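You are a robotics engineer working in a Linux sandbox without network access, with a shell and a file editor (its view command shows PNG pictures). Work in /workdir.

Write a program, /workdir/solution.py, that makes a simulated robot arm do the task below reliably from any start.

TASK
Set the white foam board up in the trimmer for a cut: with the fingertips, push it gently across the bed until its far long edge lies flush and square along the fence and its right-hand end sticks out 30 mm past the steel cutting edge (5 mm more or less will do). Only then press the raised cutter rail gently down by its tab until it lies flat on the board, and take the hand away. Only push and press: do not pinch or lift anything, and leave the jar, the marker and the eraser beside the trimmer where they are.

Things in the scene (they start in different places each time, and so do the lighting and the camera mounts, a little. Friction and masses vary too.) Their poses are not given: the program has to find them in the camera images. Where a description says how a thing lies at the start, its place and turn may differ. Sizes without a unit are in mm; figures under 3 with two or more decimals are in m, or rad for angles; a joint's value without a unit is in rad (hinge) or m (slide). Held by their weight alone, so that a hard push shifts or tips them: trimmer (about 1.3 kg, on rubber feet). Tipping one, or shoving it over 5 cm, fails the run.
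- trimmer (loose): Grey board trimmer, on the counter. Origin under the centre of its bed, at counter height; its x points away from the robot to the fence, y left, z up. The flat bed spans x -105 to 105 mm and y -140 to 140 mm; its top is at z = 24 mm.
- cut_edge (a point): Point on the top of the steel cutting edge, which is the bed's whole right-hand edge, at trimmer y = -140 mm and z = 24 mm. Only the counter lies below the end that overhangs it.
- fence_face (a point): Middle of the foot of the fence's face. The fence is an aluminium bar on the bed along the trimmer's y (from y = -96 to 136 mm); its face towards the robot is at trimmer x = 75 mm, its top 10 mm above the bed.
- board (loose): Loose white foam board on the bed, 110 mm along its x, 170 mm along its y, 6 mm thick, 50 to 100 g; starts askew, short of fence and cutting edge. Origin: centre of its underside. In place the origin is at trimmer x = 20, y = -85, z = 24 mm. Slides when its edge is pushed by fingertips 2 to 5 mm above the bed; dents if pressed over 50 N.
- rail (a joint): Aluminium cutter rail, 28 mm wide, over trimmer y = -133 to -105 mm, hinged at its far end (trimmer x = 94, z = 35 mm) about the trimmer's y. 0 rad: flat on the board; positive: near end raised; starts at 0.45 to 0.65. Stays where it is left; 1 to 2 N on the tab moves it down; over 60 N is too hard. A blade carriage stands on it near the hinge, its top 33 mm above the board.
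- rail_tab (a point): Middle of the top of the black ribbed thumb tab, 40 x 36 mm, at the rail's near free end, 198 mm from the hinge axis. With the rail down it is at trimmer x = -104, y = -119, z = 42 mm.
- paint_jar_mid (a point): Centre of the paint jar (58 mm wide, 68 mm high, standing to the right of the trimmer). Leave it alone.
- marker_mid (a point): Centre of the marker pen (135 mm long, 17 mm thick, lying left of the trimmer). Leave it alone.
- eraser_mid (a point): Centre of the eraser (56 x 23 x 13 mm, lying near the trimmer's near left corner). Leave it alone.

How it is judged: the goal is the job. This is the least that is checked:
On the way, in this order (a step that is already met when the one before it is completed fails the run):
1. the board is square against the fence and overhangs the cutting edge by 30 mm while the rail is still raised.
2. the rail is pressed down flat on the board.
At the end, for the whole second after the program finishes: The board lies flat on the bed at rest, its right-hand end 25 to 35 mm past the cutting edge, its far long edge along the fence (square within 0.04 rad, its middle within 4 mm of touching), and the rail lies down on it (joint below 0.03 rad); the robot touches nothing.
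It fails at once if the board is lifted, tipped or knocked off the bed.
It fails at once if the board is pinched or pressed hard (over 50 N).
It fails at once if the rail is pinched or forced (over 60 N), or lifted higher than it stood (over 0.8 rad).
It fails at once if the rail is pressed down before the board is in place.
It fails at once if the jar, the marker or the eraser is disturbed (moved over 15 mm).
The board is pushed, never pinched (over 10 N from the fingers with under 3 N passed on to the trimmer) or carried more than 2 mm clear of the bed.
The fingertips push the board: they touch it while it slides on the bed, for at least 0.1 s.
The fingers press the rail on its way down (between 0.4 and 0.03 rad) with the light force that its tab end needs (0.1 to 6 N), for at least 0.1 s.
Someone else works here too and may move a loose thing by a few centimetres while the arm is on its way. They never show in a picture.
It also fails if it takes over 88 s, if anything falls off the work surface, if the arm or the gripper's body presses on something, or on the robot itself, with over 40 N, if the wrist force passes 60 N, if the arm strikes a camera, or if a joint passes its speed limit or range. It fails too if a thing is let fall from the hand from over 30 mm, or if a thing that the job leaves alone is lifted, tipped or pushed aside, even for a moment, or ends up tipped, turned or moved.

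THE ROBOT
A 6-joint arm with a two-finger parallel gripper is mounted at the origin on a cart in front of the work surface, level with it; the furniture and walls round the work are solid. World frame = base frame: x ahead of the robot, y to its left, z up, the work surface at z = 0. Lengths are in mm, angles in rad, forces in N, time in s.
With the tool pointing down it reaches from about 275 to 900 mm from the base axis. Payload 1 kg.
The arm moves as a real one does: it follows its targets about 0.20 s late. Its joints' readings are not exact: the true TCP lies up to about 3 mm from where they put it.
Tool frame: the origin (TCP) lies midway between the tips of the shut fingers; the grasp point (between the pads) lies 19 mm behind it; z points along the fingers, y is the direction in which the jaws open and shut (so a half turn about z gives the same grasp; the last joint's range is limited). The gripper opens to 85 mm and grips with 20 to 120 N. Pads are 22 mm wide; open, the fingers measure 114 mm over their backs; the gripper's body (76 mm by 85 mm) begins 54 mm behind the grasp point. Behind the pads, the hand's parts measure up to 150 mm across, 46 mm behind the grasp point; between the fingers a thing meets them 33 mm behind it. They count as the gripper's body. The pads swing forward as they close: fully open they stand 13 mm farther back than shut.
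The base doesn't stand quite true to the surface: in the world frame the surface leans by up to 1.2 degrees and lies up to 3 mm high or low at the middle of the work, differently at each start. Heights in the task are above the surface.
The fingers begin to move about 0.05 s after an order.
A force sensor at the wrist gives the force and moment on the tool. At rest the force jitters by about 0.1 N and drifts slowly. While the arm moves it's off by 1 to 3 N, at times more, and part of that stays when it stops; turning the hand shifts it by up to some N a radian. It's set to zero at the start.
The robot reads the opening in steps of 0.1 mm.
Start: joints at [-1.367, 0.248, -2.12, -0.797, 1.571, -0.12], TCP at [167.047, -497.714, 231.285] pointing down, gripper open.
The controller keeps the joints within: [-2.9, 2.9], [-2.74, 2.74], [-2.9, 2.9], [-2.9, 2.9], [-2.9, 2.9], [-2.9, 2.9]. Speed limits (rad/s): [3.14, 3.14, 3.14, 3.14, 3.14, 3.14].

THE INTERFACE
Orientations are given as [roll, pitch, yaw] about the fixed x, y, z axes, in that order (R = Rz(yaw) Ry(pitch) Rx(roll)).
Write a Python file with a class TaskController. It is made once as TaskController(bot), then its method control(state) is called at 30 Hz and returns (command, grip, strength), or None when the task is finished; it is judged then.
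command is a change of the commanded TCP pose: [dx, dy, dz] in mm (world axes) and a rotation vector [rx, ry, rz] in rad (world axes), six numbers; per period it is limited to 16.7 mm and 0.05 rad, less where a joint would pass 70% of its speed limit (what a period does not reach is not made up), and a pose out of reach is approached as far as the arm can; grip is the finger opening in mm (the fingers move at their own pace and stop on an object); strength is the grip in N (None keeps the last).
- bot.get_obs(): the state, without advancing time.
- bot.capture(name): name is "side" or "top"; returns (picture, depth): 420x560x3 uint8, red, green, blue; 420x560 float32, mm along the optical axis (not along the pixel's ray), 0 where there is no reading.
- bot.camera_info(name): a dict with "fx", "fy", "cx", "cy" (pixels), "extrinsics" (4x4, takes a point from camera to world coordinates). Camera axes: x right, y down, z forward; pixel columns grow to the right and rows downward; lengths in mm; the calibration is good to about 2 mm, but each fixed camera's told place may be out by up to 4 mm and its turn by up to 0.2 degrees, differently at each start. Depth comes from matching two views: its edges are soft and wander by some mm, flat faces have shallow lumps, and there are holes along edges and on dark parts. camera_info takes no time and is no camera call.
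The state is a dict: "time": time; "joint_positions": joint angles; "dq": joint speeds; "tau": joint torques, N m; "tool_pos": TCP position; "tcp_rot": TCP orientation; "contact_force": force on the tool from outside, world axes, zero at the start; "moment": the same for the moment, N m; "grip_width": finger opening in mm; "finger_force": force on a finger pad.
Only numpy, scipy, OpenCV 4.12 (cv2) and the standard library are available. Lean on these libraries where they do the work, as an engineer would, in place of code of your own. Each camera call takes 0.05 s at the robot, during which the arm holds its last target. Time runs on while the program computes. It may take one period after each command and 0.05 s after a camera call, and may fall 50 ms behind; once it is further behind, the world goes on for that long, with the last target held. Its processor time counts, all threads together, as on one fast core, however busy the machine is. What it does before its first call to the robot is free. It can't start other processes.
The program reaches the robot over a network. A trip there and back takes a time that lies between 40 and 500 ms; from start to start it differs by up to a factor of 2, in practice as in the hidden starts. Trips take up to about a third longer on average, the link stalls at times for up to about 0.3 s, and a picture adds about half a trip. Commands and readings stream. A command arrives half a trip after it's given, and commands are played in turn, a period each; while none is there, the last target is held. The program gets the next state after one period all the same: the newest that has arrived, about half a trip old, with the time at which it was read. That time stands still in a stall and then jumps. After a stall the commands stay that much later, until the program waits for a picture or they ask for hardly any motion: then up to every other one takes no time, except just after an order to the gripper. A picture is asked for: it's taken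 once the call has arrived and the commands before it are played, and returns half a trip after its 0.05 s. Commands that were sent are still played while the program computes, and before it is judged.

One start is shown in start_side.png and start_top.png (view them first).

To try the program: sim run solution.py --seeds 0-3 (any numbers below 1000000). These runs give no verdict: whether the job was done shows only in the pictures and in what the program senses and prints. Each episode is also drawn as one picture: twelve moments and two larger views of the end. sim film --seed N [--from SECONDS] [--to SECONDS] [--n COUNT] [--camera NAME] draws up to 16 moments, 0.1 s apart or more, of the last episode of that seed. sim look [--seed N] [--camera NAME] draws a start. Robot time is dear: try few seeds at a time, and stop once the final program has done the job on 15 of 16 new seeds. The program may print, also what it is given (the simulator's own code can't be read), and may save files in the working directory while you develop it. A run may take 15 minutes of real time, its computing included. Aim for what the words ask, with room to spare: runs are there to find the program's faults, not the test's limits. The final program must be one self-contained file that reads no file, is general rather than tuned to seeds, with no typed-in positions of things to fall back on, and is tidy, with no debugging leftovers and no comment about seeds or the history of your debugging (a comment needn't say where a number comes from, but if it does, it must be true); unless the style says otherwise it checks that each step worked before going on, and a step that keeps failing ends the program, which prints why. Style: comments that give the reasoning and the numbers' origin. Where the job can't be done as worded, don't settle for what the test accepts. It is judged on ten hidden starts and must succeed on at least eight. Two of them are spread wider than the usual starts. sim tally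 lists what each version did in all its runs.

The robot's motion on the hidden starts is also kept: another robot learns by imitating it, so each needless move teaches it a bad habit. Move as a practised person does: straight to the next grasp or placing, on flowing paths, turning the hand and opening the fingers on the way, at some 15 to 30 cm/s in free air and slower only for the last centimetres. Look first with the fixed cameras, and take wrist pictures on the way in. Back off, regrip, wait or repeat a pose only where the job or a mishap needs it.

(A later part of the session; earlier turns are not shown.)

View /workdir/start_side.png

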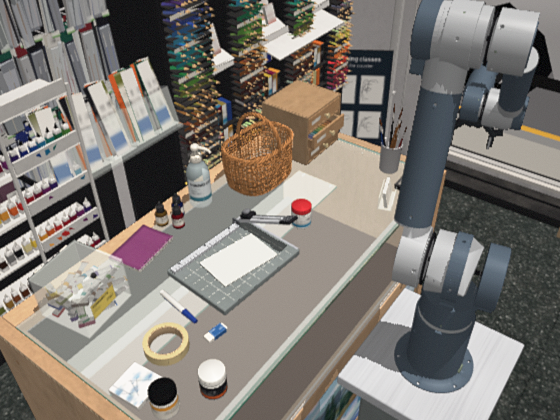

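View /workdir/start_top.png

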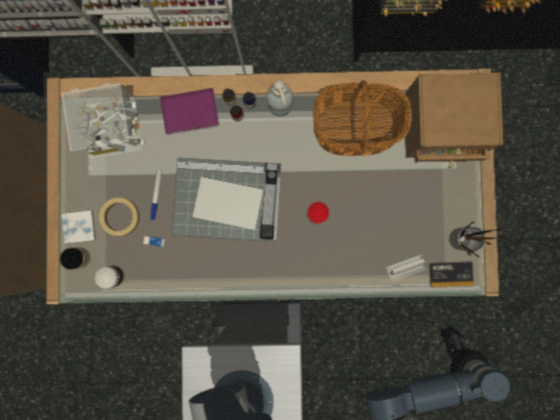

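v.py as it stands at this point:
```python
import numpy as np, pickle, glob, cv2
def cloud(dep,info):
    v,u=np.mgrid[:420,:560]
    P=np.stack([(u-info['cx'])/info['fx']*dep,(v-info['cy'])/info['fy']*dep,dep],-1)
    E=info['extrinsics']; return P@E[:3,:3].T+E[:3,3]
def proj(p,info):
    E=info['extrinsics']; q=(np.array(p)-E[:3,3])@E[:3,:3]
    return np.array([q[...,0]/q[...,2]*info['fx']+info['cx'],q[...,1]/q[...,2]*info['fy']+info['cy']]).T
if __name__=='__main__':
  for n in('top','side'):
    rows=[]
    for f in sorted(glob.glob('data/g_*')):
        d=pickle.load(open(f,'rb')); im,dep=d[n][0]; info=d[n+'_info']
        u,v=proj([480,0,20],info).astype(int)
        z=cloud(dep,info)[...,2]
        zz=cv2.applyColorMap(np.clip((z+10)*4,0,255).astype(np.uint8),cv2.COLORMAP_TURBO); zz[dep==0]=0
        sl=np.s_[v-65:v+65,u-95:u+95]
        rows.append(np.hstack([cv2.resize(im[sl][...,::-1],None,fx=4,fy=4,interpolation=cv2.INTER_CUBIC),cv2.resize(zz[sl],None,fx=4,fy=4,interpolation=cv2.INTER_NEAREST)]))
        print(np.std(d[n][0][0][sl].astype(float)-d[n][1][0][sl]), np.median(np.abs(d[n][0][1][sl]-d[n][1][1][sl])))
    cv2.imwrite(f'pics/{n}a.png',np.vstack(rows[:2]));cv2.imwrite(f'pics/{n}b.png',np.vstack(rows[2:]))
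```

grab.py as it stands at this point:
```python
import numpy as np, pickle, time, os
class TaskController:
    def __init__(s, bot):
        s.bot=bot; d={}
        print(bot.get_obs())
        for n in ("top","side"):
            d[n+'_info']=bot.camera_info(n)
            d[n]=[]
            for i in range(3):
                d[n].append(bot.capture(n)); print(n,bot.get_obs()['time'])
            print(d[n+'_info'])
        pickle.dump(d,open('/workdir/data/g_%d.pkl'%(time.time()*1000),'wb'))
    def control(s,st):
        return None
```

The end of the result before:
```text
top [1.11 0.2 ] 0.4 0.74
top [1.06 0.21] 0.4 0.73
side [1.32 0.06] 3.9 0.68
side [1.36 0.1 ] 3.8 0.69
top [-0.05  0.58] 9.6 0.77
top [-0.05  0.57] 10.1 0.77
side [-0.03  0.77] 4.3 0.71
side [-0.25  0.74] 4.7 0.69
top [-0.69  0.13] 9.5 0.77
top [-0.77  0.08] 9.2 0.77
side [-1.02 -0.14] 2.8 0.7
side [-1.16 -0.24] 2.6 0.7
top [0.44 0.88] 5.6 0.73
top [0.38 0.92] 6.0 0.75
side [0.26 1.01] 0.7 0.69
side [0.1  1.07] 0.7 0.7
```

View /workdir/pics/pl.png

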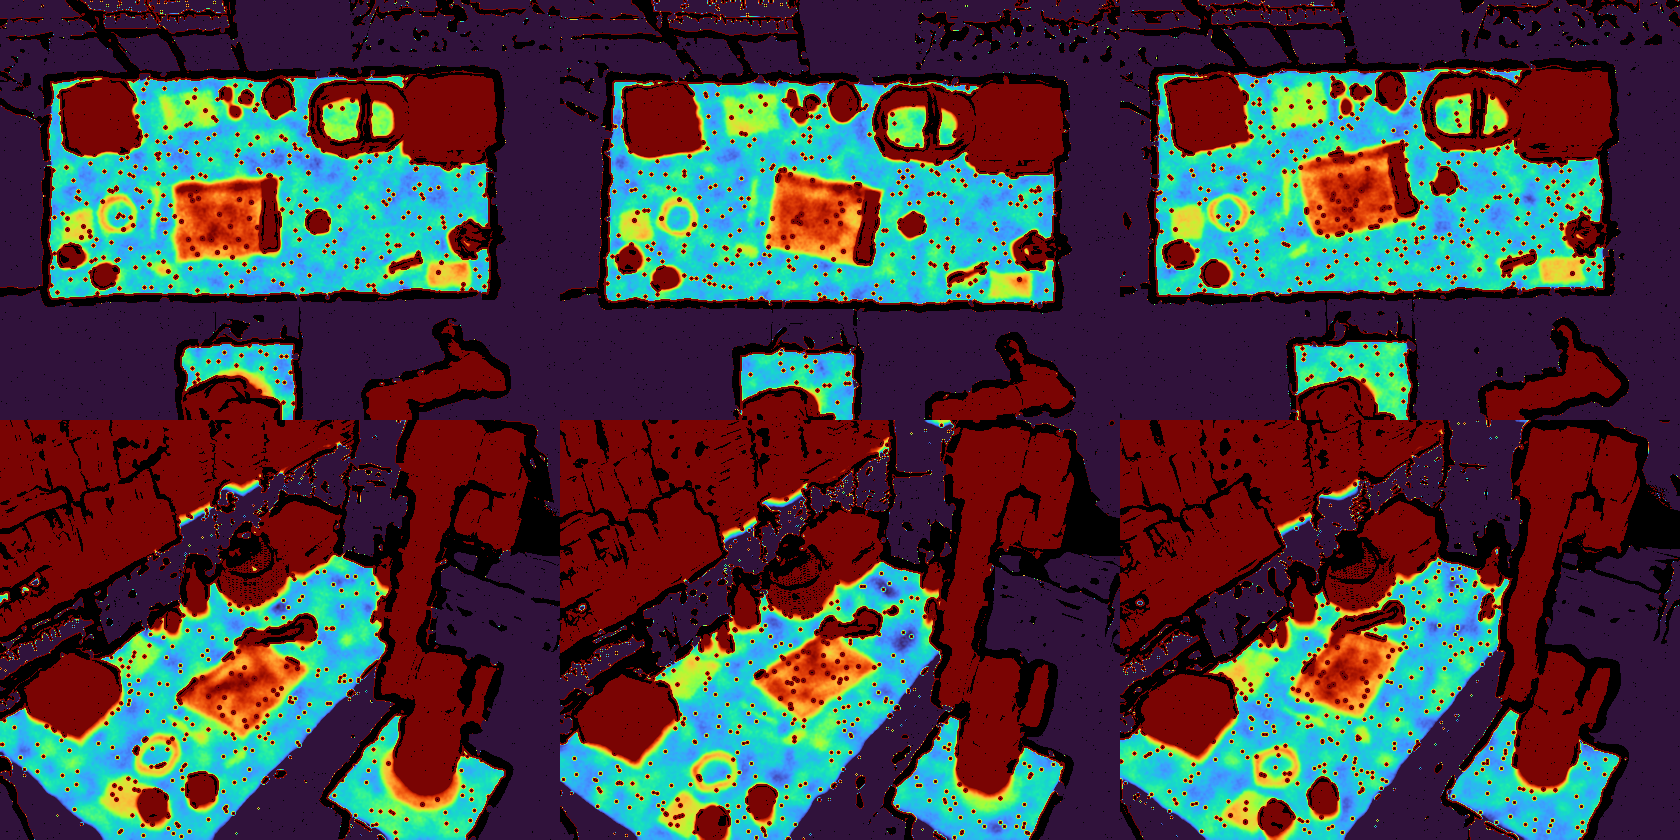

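```bash
cd /workdir; cat > per.py <<'E'
import cv2
import numpy as np
from scipy.ndimage import map_coordinates
from scipy.optimize import least_squares
from scipy.spatial.transform import Rotation
cv2.setNumThreads(1)
BED_HALF=np.array([105.,140.]); BED_Z=24.
BOARD_HALF=np.array([55.,85.]); BOARD_TOP=30.
def rot2(a):
    return np.array([[np.cos(a),-np.sin(a)],[np.sin(a),np.cos(a)]])
def fit_plane(P):
    m=(abs(P[...,0]-520)<230)&(abs(P[...,1])<450)&(abs(P[...,2])<40)
    Q=P[m][::3]; A=np.c_[Q[:,0]-500,Q[:,1],np.ones(len(Q))]; c=np.array([0,0,np.percentile(Q[:,2],35)])
    for t in (15,10,8,8,8):
        i=abs(Q[:,2]-A@c)<t; c=np.linalg.lstsq(A[i],Q[i,2],rcond=None)[0]
    return c
E
cat > v3.py <<'E'
from v import *
from per import *
rows=[]
for f in sorted(glob.glob('data/g_*')):
    d=pickle.load(open(f,'rb')); im,dep=d['top'][0]; info=d['top_info']
    P=cloud(dep,info); c=fit_plane(P); z=P[...,2]-c[0]*(P[...,0]-500)-c[1]*P[...,1]-c[2]
    m=((cv2.medianBlur(z.astype('f4'),5)>13)&(abs(P[...,0]-500)<220)&(abs(P[...,1])<260)|(dep==0)&(abs(P[...,0]-500)<0)).astype('u1')
    n,l,s,_=cv2.connectedComponentsWithStats(m); k=1+s[1:,4].argmax()
    (cx,cy),(w,h),a=cv2.minAreaRect(P[(l==k)&(dep>0)][:,:2].astype('f4'))
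    a=np.radians((a+45)%90-45); print(cx,cy,w,h,a)
    r=[]
    gx,gy=np.mgrid[130:-130:-.5,180:-180:-.5]
    W=np.stack([gx,gy],-1)@rot2(a).T+[cx,cy]; W=np.dstack([W,24+c[0]*(W[...,0]-500)+c[1]*W[...,1]])
    for nme in('top','side'):
        uv=proj(W.reshape(-1,3),d[nme+'_info']).reshape(*gx.shape,2).astype('f4')
        r.append(cv2.remap(d[nme][0][0],uv,None,cv2.INTER_CUBIC)[...,::-1])
    rows.append(np.hstack(r))
cv2.imwrite('pics/r.png',np.vstack(rows[:3]))
E
python3 v3.py; sim look --seed 2; ls pics
```

View /workdir/pics/r.png

```text
488.57989501953125 23.516036987304688 221.1636505126953 288.2259521484375 0.039458039694940494
507.9768981933594 -66.89031982421875 296.6440124511719 217.1901397705078 -0.1801673751177136
552.7460327148438 -17.439285278320312 221.72357177734375 288.88104248046875 0.16373552138911338
535.6338500976562 -10.988571166992188 290.7087097167969 222.248779296875 -0.18624550767360146
picture: /workdir/pics/look_1.png
look_1.png
pl.png
r.png
sidea.png
sideb.png
topa.png
topb.png
```

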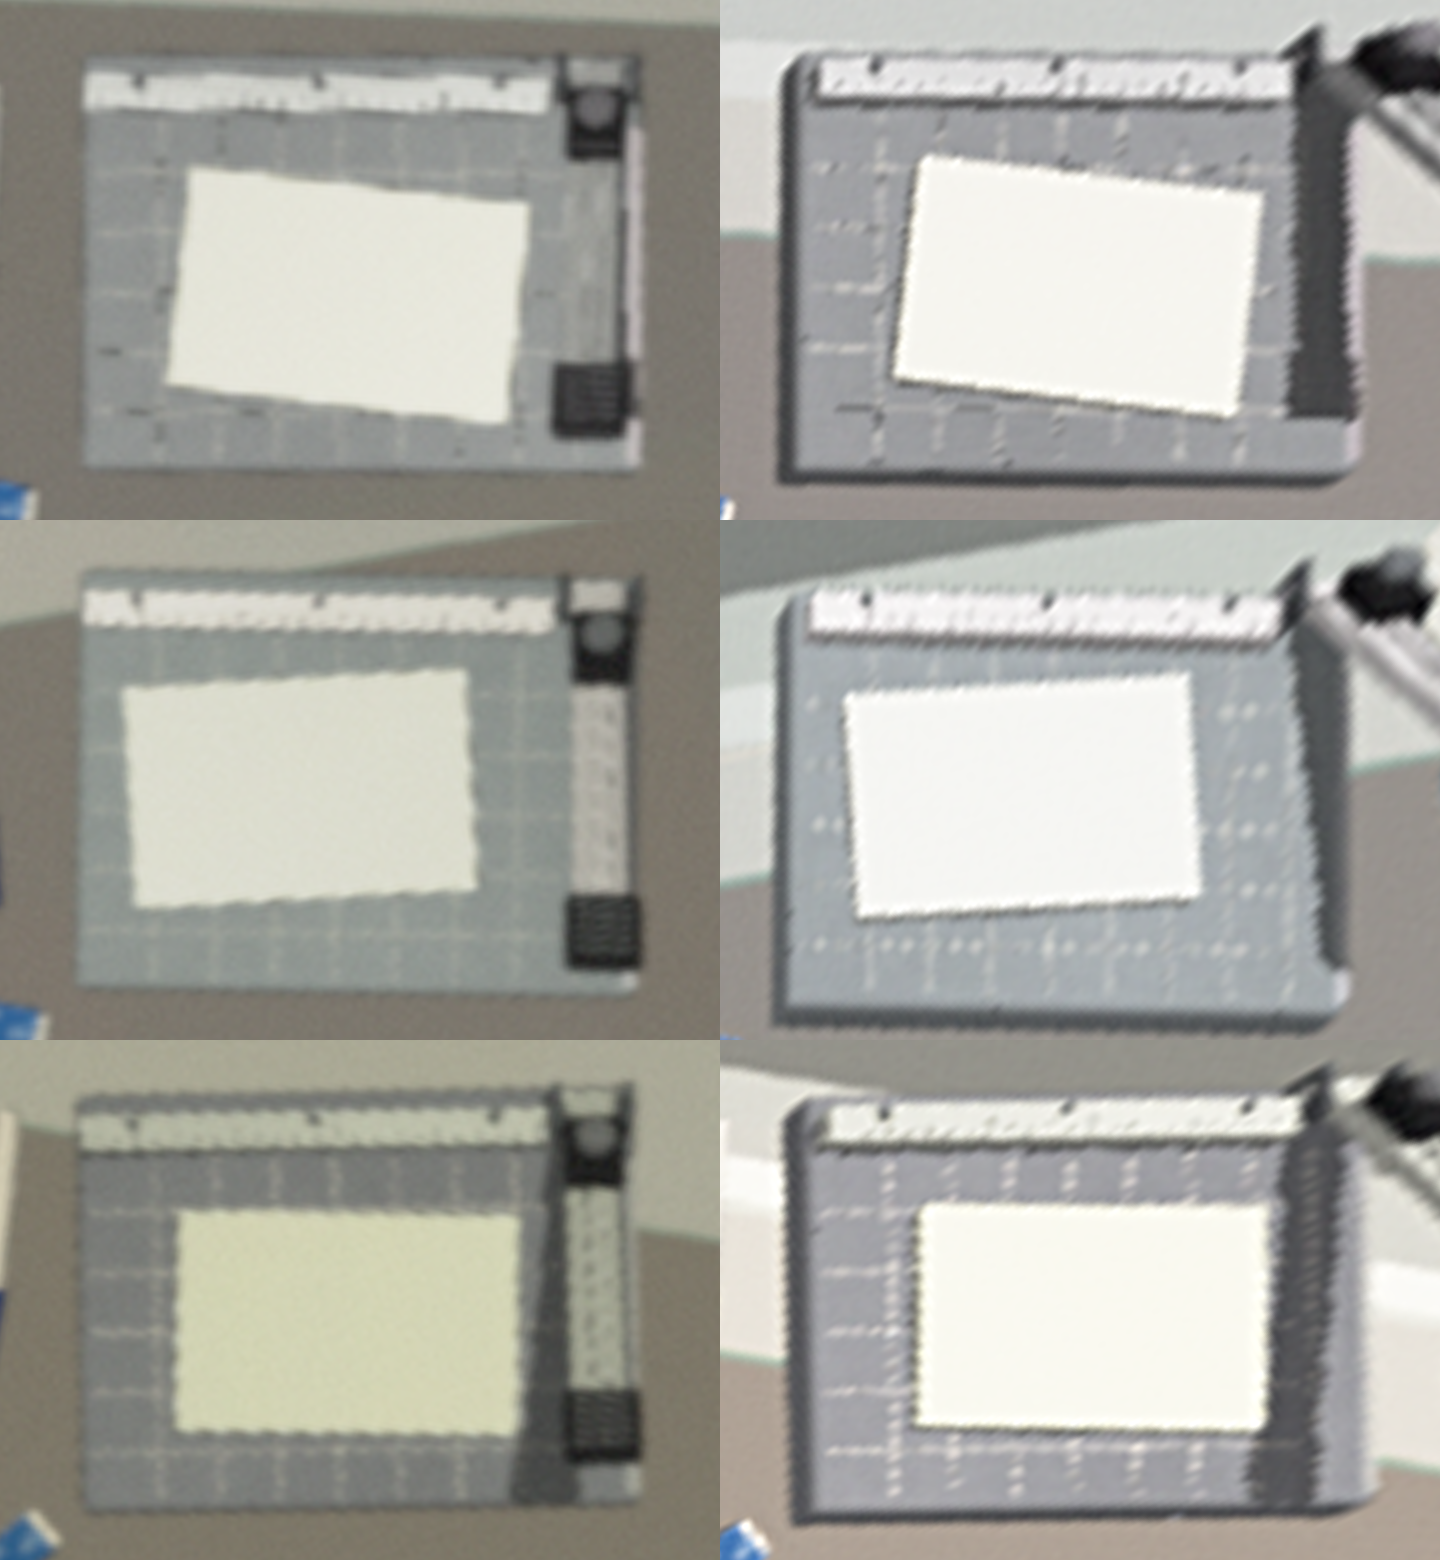

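```bash
cd /workdir; cat > per.py <<'E'
import cv2
import numpy as np
from scipy.ndimage import map_coordinates
from scipy.optimize import least_squares
from scipy.spatial.transform import Rotation

cv2.setNumThreads(1)    # processor time is charged for all threads together

BED_HALF = np.array([105.0, 140.0])
BED_Z = 24.0
BOARD_HALF = np.array([55.0, 85.0])
BOARD_TOP = 30.0
FENCE_X, FENCE_BACK, FENCE_TOP = 75.0, 95.0, 34.0
FENCE_Y = (-96.0, 136.0)
HINGE_X, HINGE_Z, RAIL_Y = 94.0, 35.0, -119.0
WORK_MIDDLE = np.array([500.0, 0.0, 0.0])


def rot2(angle):
    c, s = np.cos(angle), np.sin(angle)
    return np.array([[c, -s], [s, c]])


def apply(pose, xy):
    """Points given in the plane frame `pose` = (x, y, yaw), in that frame's parent."""
    return np.asarray(xy) @ rot2(pose[2]).T + pose[:2]


def local(pose, xy):
    """The inverse of apply."""
    return (np.asarray(xy) - pose[:2]) @ rot2(pose[2])


class View:
    def __init__(self, picture, depth, info, tilt=None):
        self.gray = picture.astype(np.float32).mean(axis=2)
        self.K = np.array([[info["fx"], 0, info["cx"]], [0, info["fy"], info["cy"]], [0, 0, 1]])
        to_world = np.asarray(info["extrinsics"])
        depth = cv2.medianBlur(depth, 3)
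        v, u = np.indices(depth.shape, dtype=np.float32)
        rays = np.dstack([u, v, np.ones_like(u)]) @ (to_world[:3, :3] @ np.linalg.inv(self.K)).T.astype(np.float32)
        eye = to_world[:3, 3] - WORK_MIDDLE
        points = rays * depth[..., None] + eye.astype(np.float32)
        plane = self._fit_counter(points[::2, ::2].reshape(-1, 3))
        self.plane = plane
        self.tilt = Rotation.from_rotvec([plane[1], -plane[0], 0]).as_matrix() if tilt is None else tilt
        self.height = points @ np.float32([-plane[0], -plane[1], 1]) - np.float32(plane[2])
        self.height[depth == 0] = np.nan
        self.points = points
        self.eye = self.tilt.T @ eye
        to_camera = to_world[:3, :3].T @ self.tilt
        self.P = self.K @ np.c_[to_camera, -to_camera @ self.eye]
        hidden = ~(self.height < 50)
        self.hidden = cv2.dilate(hidden.astype(np.uint8), np.ones((5, 5), np.uint8))

    @staticmethod
    def _fit_counter(points):
        points = points[(abs(points) < [220, 450, 40]).all(axis=1)]
        A, z = np.c_[points[:, :2], np.ones(len(points))], points[:, 2]
        plane = np.array([0, 0, np.percentile(z, 35)])
        for band in (15, 10, 8, 8, 8):
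            near = abs(z - A @ plane) < band
            plane = np.linalg.lstsq(A[near], z[near], rcond=None)[0]
        return plane

    def homography(self, pose, z):
        frame = np.zeros((4, 3))
        frame[:2, :2], frame[:, 2] = rot2(pose[2]), [pose[0], pose[1], z, 1]
        return self.P @ frame

    def flatten(self, image, pose, z, half, cell):
        """rows along x, columns along y"""
        cells = np.array([[0, cell, -half[0]], [cell, 0, -half[1]], [0, 0, 1]])
        size = (int(2 * half[1] / cell) + 1, int(2 * half[0] / cell) + 1)
        return cv2.warpPerspective(image, self.homography(pose, z) @ cells, size,
                                   flags=cv2.INTER_LINEAR | cv2.WARP_INVERSE_MAP)

    def sample(self, image, xy, z, order=1):
        q = xy @ self.P[:, :2].T + np.asarray(z)[..., None] * self.P[:, 2] + self.P[:, 3]
        return map_coordinates(image, [q[..., 1] / q[..., 2], q[..., 0] / q[..., 2]], order=order, mode="nearest")


def box_sum(image, rows, cols):
    return cv2.boxFilter(image, -1, (cols, rows), normalize=False, borderType=cv2.BORDER_CONSTANT)


def best_pose(score_map, centre, yaws, half, cell):
    best = (-np.inf, None)
    for yaw in yaws:
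        frame = np.array([centre[0], centre[1], yaw])
        _, score, _, (col, row) = cv2.minMaxLoc(score_map(frame))
        if score > best[0]:
            best = (score, np.r_[apply(frame, np.array([row, col]) * cell - half), yaw])
    return best[1]


def search_trimmer(view):
    half, cell = np.array([280.0, 360.0]), 4.0
    h = view.height
    raised = ((h > 14) & (h < 48)).astype(np.float32) - (h < 10)

    def score_map(frame):
        flat = view.flatten(raised, frame, BED_Z, half, cell)
        return 2 * box_sum(flat, 53, 71) - box_sum(flat, 63, 81)

    pose = best_pose(score_map, (0, 0), np.arange(-0.72, 0.73, 0.06), half, cell)
    return best_pose(score_map, (0, 0), pose[2] + np.arange(-0.045, 0.05, 0.015), half, cell)


def search_board(view, trimmer):
    half, cell = np.array([150.0, 220.0]), 2.5
    shade = np.log(view.gray + 5)
    shade[view.hidden > 0] = np.nan
    nx, ny = (BOARD_HALF / cell).astype(int)
    gx, gy = np.meshgrid(*(np.arange(-h, h + 1, cell) for h in half), indexing="ij")

    def score_map(frame):
        flat = view.flatten(shade, frame, BOARD_TOP, half, cell)
        score = np.zeros_like(flat)
        for axis, n, window in ((0, nx, (1, 2 * ny - 1)), (1, ny, (2 * nx - 1, 1))):
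            step = np.roll(flat, -1, axis) - np.roll(flat, 1, axis)
            step[np.isnan(step)] = 0
            edge = box_sum(np.clip(step, -0.3, 0.3), *window)
            score += np.roll(edge, n, axis) - np.roll(edge, -n, axis)
        turn = frame[2] - trimmer[2]
        x, y = np.cos(turn) * gx - np.sin(turn) * gy, np.sin(turn) * gx + np.cos(turn) * gy
        score[(x > FENCE_X - BOARD_HALF[0] + 8) | (x < -BED_HALF[0]) | (abs(y) > BED_HALF[1])] = -1e3
        return score

    return best_pose(score_map, trimmer[:2], trimmer[2] + np.arange(-0.6, 0.61, 0.03), half, cell)


def edge_marks(edges):
    rows = []
    for start, end, z, sign in edges:
        start, end = np.array(start, float), np.array(end, float)
        length = np.linalg.norm(end - start)
        dx, dy = (end - start) / length
        for s in np.arange(4, length - 3.9, 3.0):
            rows.append([start[0] + s * dx, start[1] + s * dy, z, dy, -dx, sign])
    return np.array(rows)


def outline(x0, x1, y0, y1, z, sign):
    corners = [(x0, y0), (x1, y0), (x1, y1), (x0, y1)]
    return [(corners[i], corners[(i + 1) % 4], z, sign) for i in range(4)]


BOARD_MARKS = edge_marks(outline(-55, 55, -85, 85, BOARD_TOP, 1))
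TRIMMER_MARKS = edge_marks(outline(-105, 105, -140, 140, BED_Z, 0) + outline(FENCE_X, FENCE_BACK, *FENCE_Y, FENCE_TOP, 1))


def find_edges(view, pose, marks, reach):
    offsets = np.arange(-reach - 2, reach + 2.1, 0.5)
    normals = marks[:, 3:5] @ rot2(pose[2]).T
    base = apply(pose, marks[:, :2])
    xy = base[:, None] + normals[:, None] * offsets[:, None]
    z = marks[:, 2:3]
    profile = view.sample(view.gray, xy, z)
    drop = profile[:, :-8] - profile[:, 8:]
    drop = np.where(marks[:, 5:6] > 0, drop, abs(drop))
    peak = drop.argmax(axis=1)
    top = drop.max(axis=1)
    weight = np.clip(drop - 0.6 * top[:, None], 0, None) * (abs(np.arange(drop.shape[1]) - peak[:, None]) <= 6) + 1e-9
    shift = (weight * offsets[4:-4]).sum(axis=1) / weight.sum(axis=1)
    seen = ~view.sample(view.hidden, xy, z, order=0).any(axis=1)
    good = seen & (top > 6) & (peak > 0) & (peak < drop.shape[1] - 1)
    return base + normals * shift[:, None], good, seen, top


def refine(view, pose, marks, reaches, dbg=None):
    for reach in reaches:
        found, good, seen, top = find_edges(view, pose, marks, reach)
        m, p, start = marks[good], found[good], pose

        def misfit(q):
            return np.r_[((local(q, p) - m[:, :2]) * m[:, 3:5]).sum(axis=1), (q - start) * [0.1, 0.1, 10]]

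        fit = least_squares(misfit, pose, loss="cauchy", f_scale=1.0, x_scale=[1, 1, 0.01], xtol=1e-4, ftol=1e-4)
        pose = fit.x
    r = fit.fun[:-3]
    if dbg is not None:
        dbg.append((m, p, r))
    agree = m[abs(r) < 2]
    return pose, (int(abs(agree[:, 3]).sum()), int(abs(agree[:, 4]).sum()), int(seen.sum()))
E
cat > v4.py <<'E'
import sys,time
from v import *
from per import *
def draw(V,im,T,B,dbg):
    half=np.array([150.,220.]);c=.6
    o=V.flatten(im,T,27,half,c)[...,::-1].copy(); h=V.flatten(V.hidden*255,T,27,half,c)>128; o[h]=o[h]//2+np.uint8([60,0,0])
    for m,p,r in dbg:
        for q,e in zip((local(T,p)+half)/c,r): cv2.circle(o,(int(q[1]),int(q[0])),1,(0,160,0) if abs(e)<2 else (0,0,255),-1)
    return np.ascontiguousarray(o[::-1,::-1])
def sides(dbg):
    s=''
    for m,p,r in dbg:
        for k in np.unique(m[:,2:5].round(),axis=0):
            i=(m[:,2:5].round()==k).all(1); s+=' %d%s%s:%.1f(%d)'%(k[0],'+' if k[1]+k[2]>0 else '-','x' if k[1] else 'y',np.median(r[i]),i.sum())
    return s
if __name__=='__main__':
  rows=[]
  for f in sorted(glob.glob('data/g_*')):
    d=pickle.load(open(f,'rb')); r=[]; tilt=None
    for n in('top','side'):
        im,dep=d[n][0]; t=[time.time()]
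        V=View(im,dep,d[n+'_info'],tilt); tilt=V.tilt; t+=[time.time()]; dbg=[]
        T0=search_trimmer(V); t+=[time.time()]; T,q=refine(V,T0,TRIMMER_MARKS,(8,5,4),dbg); t+=[time.time()]
        B0=search_board(V,T); t+=[time.time()]; B,qb=refine(V,B0,BOARD_MARKS,(5,4),dbg); t+=[time.time()]
        print(n,T0.round(2),T.round(3),q,local(T,B[:2]).round(1),(B-T)[2].round(3),qb,(np.diff(t)*1000).round()); print('   ',sides(dbg))
        r.append(draw(V,im,T,B,dbg))
    rows.append(np.hstack(r))
  cv2.imwrite('pics/r.png',np.vstack(rows[:3]))
E
OMP_NUM_THREADS=1 python3 v4.py
```

```text
top [-13.07  23.44   0.05] [-10.817  20.975   0.041] (147, 82, 405) [-17.7   8.1] -0.116 (110, 70, 180) [24. 10. 16. 17.  4.]
     24-x:-1.3(85) 24-y:-1.7(16) 24+y:-0.2(68) 24+x:-3.7(47) 34-x:0.5(75) 34+y:2.2(5) 34+x:-3.2(36) 30-x:-0.1(55) 30-y:0.1(35) 30+y:-0.1(35) 30+x:-0.2(55)
side [-13.66  27.23   0.06] [-14.719  28.513   0.072] (149, 72, 458) [-12.6   1. ] -0.148 (110, 70, 180) [13.  9. 10. 17.  5.]
     24-x:0.4(79) 24-y:-0.3(55) 24+y:-0.2(54) 24+x:-0.6(65) 34-x:-2.1(35) 34-y:-0.5(1) 34+x:0.5(60) 30-x:0.8(55) 30-y:0.9(35) 30+y:0.8(35) 30+x:0.7(55)
top [  7.22 -66.66  -0.19] [  7.515 -67.022  -0.198] (195, 76, 400) [-4.5 30.2] 0.074 (110, 70, 180) [14.  9.  9. 17.  4.]
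     24-x:-1.2(79) 24-y:-0.2(7) 24+y:-0.1(66) 24+x:-0.2(79) 34-x:0.3(74) 34-y:-0.5(1) 34+y:1.8(5) 34+x:-2.8(68) 30-x:-0.1(55) 30-y:0.1(35) 30+y:0.2(35) 30+x:-0.2(55)
side [ -2.15 -56.53  -0.18] [ -1.848 -59.334  -0.194] (225, 112, 391) [-1.6 27.1] 0.073 (110, 70, 180) [11.  9. 10. 16.  4.]
     24-x:-1.1(91) 24-y:-0.7(46) 24+y:-0.2(66) 24+x:-2.0(56) 34-x:0.1(62) 34-y:0.0(5) 34+x:-1.4(54) 30-x:0.3(55) 30-y:0.4(35) 30+y:0.5(35) 30+x:0.4(55)
top [ 52.24 -18.95   0.18] [ 53.586 -19.689   0.18 ] (185, 62, 384) [-12.2   8.6] -0.031 (110, 66, 180) [12.  9.  9. 17.  4.]
     24-x:-2.9(79) 24-y:-2.9(2) 24+y:-0.1(65) 24+x:-0.2(80) 34-x:-0.4(74) 34+y:2.7(5) 34+x:-2.2(65) 30-x:-0.1(55) 30-y:0.0(35) 30+y:-0.1(35) 30+x:-0.3(55)
side [ 55.89 -19.08   0.17] [ 53.303 -21.797   0.178] (170, 76, 406) [-11.2   4.6] -0.026 (109, 40, 180) [11.  9. 12. 17.  7.]
     24-x:-1.2(47) 24-y:-2.5(27) 24+y:-0.2(64) 24+x:-3.1(17) 34-x:-0.2(75) 34-y:0.8(5) 34+y:0.3(5) 34+x:-1.2(59) 30-x:0.3(55) 30-y:3.2(34) 30+y:0.4(35) 30+x:0.4(54)
top [34.85 -9.86 -0.16] [ 35.809 -11.914  -0.164] (235, 69, 390) [-19.4  21.4] -0.097 (110, 70, 180) [12.  9. 10. 17.  4.]
     24-x:-1.2(74) 24-y:-1.6(6) 24+y:-0.1(67) 24+x:-0.3(85) 34-x:0.2(75) 34+y:-0.1(5) 34+x:-2.9(42) 30-x:-0.0(55) 30-y:0.1(35) 30+y:0.1(35) 30+x:-0.2(55)
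side [36.19 -1.42 -0.15] [34.429 -2.623 -0.161] (239, 88, 386) [-16.8  18.9] -0.097 (104, 68, 180) [12.  9. 10. 18.  4.]
     24-x:-0.4(85) 24-y:1.7(10) 24+y:0.1(68) 24+x:-1.8(63) 34-x:-0.3(75) 34-y:1.0(5) 34+y:-0.0(5) 34+x:-0.8(62) 30-x:0.8(55) 30-y:0.8(35) 30+y:1.0(35) 30+x:0.7(53)
```

View /workdir/pics/r.png

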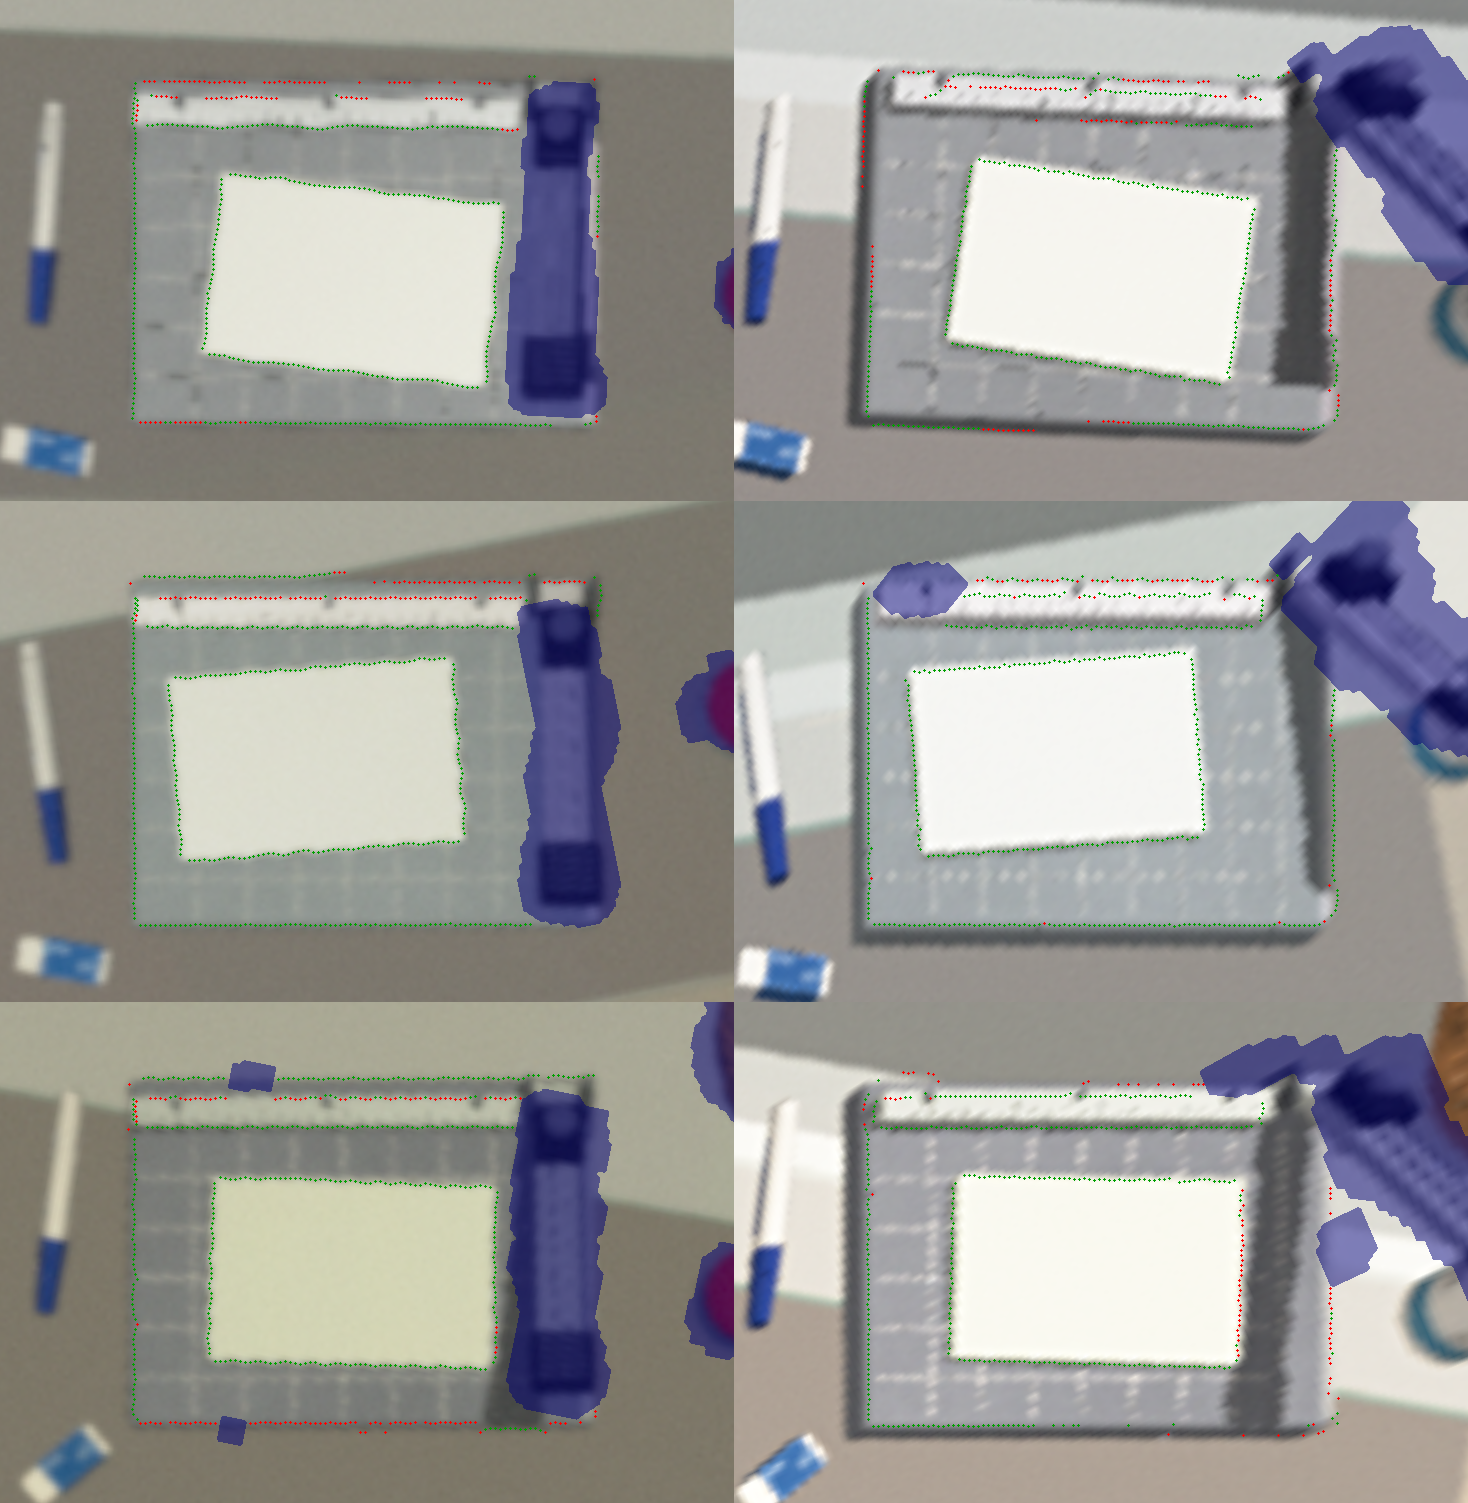

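View /workdir/pics/look_1.png

```bash
cd /workdir; sim look --seed 2 --camera x; cat > grab.py <<'E'
import numpy as np, pickle, time, os
class TaskController:
    def __init__(s, bot):
        s.bot=bot; d={}
        for n in ("top","side"):
            d[n+'_info']=bot.camera_info(n)
            d[n]=[bot.capture(n)]
        pickle.dump(d,open('/workdir/data/g_%d.pkl'%(time.time()*1000),'wb'))
    def control(s,st):
        return None
E
sim run grab.py --seeds 4-15 | grep -c ran
```

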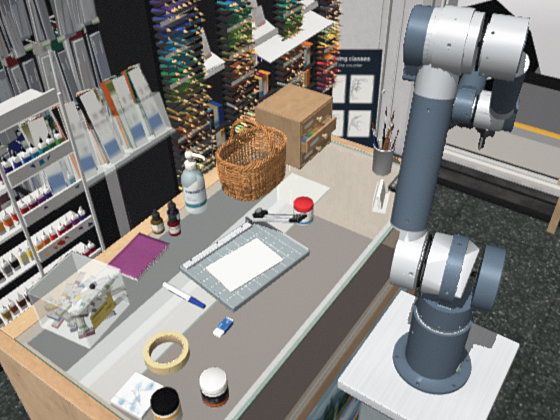

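```text
12
refused: cameras: side, top
```

```bash
cd /workdir; cat > v5.py <<'E'
from v4 import *
M=edge_marks(outline(75,93,-96,136,34,1))
acc=[];tiles=[]
for f in sorted(glob.glob('data/g_*')):
    d=pickle.load(open(f,'rb')); im,dep=d['top'][0]
    V=View(im,dep,d['top_info']); T0=search_trimmer(V); hid=V.hidden.copy(); V.hidden[:]=0; dbg=[]
    T,q=refine(V,T0,M,(10,5,4),dbg); V.hidden=hid
    B,qb=refine(V,search_board(V,T),BOARD_MARKS,(5,4))
    P=(V.points.reshape(-1,3)); xy=local(T,P[:,:2]); h=V.height.ravel()
    i=(abs(xy[:,1]+119)<7)&(xy[:,0]<10)&(xy[:,0]>-55)&(h>45)
    r=np.hypot(94-xy[i,0],h[i]-35); a=np.median(np.arctan2(h[i]-35,94-xy[i,0])-5/r)
    print(T.round(3),(T-T0).round(2),local(T,B[:2]).round(1),(B-T)[2].round(3),a.round(3),sides(dbg))
    half=np.array([130.,170.])
    o=V.flatten(im,T,30,half,.5)[::-1,::-1,::-1]; tiles.append(cv2.resize(o,None,fx=.6,fy=.6))
    # view in the rail's own plane
    s,y=np.mgrid[-20:230:.5,-90:-150:-.5]
    X=94-s*np.cos(a)+6*np.sin(a); Z=35+s*np.sin(a)+6*np.cos(a)
    rl=V.sample(V.gray,apply(T,np.stack([X,y],-1)),Z); acc.append(rl)
cv2.imwrite('pics/r.png',np.vstack([np.hstack(tiles[i:i+4]) for i in range(0,16,4)]))
cv2.imwrite('pics/r2.png',np.hstack(acc).astype('u1'))
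m=np.mean(acc,0); np.set_printoptions(linewidth=200,suppress=True)
print('along',m[::4,50:66].mean(1).round())
for s0 in (25,100,195): print(s0,m[(s0+20)*2-10:(s0+20)*2+10,::2].mean(0).round())
E
OMP_NUM_THREADS=1 python3 v5.py
```

View /workdir/pics/r.png

View /workdir/pics/r2.png

```text
[-12.364  24.273   0.031] [ 0.7   0.84 -0.01] [-16.4   4.6] -0.106 0.572  34-x:-0.7(75) 34-y:-0.1(4) 34+y:-0.1(4) 34+x:-1.0(69)
[  7.159 -65.47   -0.197] [-0.06  1.19 -0.  ] [-3.8 28.8] 0.073 0.553  34-x:-0.5(75) 34-y:0.6(4) 34+y:0.5(4) 34+x:-0.4(72)
[ 53.163 -16.725   0.18 ] [0.93 2.23 0.  ] [-12.3   5.6] -0.031 0.536  34-x:-0.3(75) 34-y:-0.5(4) 34+y:-0.2(4) 34+x:-0.4(74)
[ 35.027 -11.27   -0.165] [ 0.17 -1.41  0.  ] [-18.6  20.9] -0.096 0.467  34-x:-0.8(75) 34-y:-0.1(4) 34+y:-0.4(4) 34+x:-0.8(71)
[54.558 -3.059 -0.088] [-1.55 -1.17  0.02] [-17.1   4. ] -0.145 0.442  34-x:-0.7(75) 34-y:0.1(4) 34+y:0.2(4) 34+x:-0.6(72)
[-11.456 -22.006  -0.174] [ 0.38  0.35 -0.01] [-48.4  51.9] 0.003 0.603  34-x:-0.9(75) 34-y:1.3(4) 34+y:0.5(4) 34+x:-1.5(67)
[54.793 25.402 -0.108] [ 0.13 -1.79 -0.02] [-13.1  26.7] 0.103 0.584  34-x:-0.8(75) 34-y:0.7(4) 34+y:0.3(4) 34+x:-1.2(71)
[47.423  8.639 -0.049] [ 3.2   1.96 -0.02] [-0.7 15.8] -0.055 0.571  34-x:-0.4(75) 34-y:-0.1(4) 34+y:-0.1(4) 34+x:-1.1(68)
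[ 23.347 -67.248  -0.19 ] [ 2.29  1.14 -0.02] [-32.9  -7.3] -0.073 0.637  34-x:-0.3(75) 34-y:-0.7(4) 34+y:-0.7(4) 34+x:-0.3(74)
[  7.229 -43.4    -0.142] [ 1.26  1.81 -0.01] [-8.8 -8.5] 0.108 0.527  34-x:-0.4(75) 34-y:0.1(4) 34+y:0.2(4) 34+x:-0.4(73)
[-12.629 -78.37    0.114] [ 2.1  -0.04 -0.01] [-2.7  3.6] -0.039 0.474  34-x:-0.5(75) 34-y:0.6(4) 34+y:0.7(4) 34+x:-0.6(69)
[-36.708 -89.348   0.108] [-0.45  0.35 -0.03] [-11.   41.3] 0.064 0.453  34-x:-0.5(75) 34-y:0.1(4) 34+y:0.1(4) 34+x:-0.7(73)
[ -3.801 -44.051  -0.132] [-1.84  0.09  0.  ] [-12.1  -4.5] -0.12 0.573  34-x:-0.8(75) 34-y:0.2(4) 34+y:0.2(4) 34+x:-1.1(69)
[33.92  -5.598  0.147] [-2.83 -2.52  0.01] [-9.4 17.7] -0.153 0.535  34-x:-0.4(75) 34-y:0.6(4) 34+y:0.5(4) 34+x:-0.8(72)
[-33.493 -46.736  -0.098] [-0.62 -1.93  0.01] [-16.9  30.2] -0.158 0.623  34-x:-0.6(75) 34-y:0.6(4) 34+y:0.5(4) 34+x:-0.6(71)
[16.569 37.649 -0.181] [ 2.25  3.66 -0.  ] [-8. -8.] -0.048 0.529  34-x:-0.7(75) 34-y:-0.2(4) 34+y:-0.4(4) 34+x:-0.9(70)
along [140. 139. 139. 138. 136. 133. 131. 134. 147. 163. 174. 179. 180. 179. 174. 164. 145. 123. 104.  98.  99. 104. 107. 109. 110. 108. 105.  98.  88.  74.  59.  48.  43.  43.  44.  46.  46.  51.  67.
  96. 129. 155. 170. 175. 176. 176. 176. 175. 175. 174. 174. 175. 175. 175. 175. 176. 177. 177. 177. 177. 176. 175. 174. 174. 175. 176. 177. 177. 177. 177. 177. 177. 177. 177. 177. 176. 175. 176.
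 176. 176. 176. 176. 175. 174. 174. 174. 175. 176. 177. 177. 177. 176. 176. 175. 174. 172. 167. 156. 138. 114.  89.  74.  69.  68.  69.  69.  69.  69.  69.  69.  68.  68.  68.  66.  63.  58.  53.
  54.  62.  79. 102. 123. 133. 135. 134.]
25 [184. 180. 176. 170. 161. 151. 140. 128. 116. 106.  97.  90.  82.  75.  68.  63.  60.  60.  64.  71.  78.  86.  93.  98. 102. 105. 106. 107. 107. 107. 107. 107. 106. 104. 100.  96.  90.  82.  74.
  67.  62.  60.  63.  69.  76.  83.  90.  97. 103. 109. 115. 119. 123. 126. 128. 129. 129. 130. 130. 130.]
100 [162. 159. 156. 152. 149. 145. 142. 137. 134. 130. 128. 128. 130. 136. 144. 154. 163. 170. 175. 177. 178. 177. 175. 173. 172. 173. 174. 176. 178. 178. 177. 176. 175. 174. 174. 173. 170. 165. 158.
 149. 140. 133. 134. 136. 141. 147. 151. 151. 149. 145. 139. 133. 128. 124. 121. 119. 118. 117. 117. 117.]
195 [135. 132. 130. 129. 128. 127. 125. 122. 116. 108.  98.  86.  74.  65.  59.  58.  59.  62.  64.  66.  68.  68.  69.  69.  69.  69.  69.  69.  69.  69.  69.  69.  69.  68.  68.  68.  68.  68.  67.
  65.  63.  60.  58.  60.  66.  76.  89. 103. 112. 120. 124. 125. 125. 124. 122. 120. 119. 118. 117. 117.]
```

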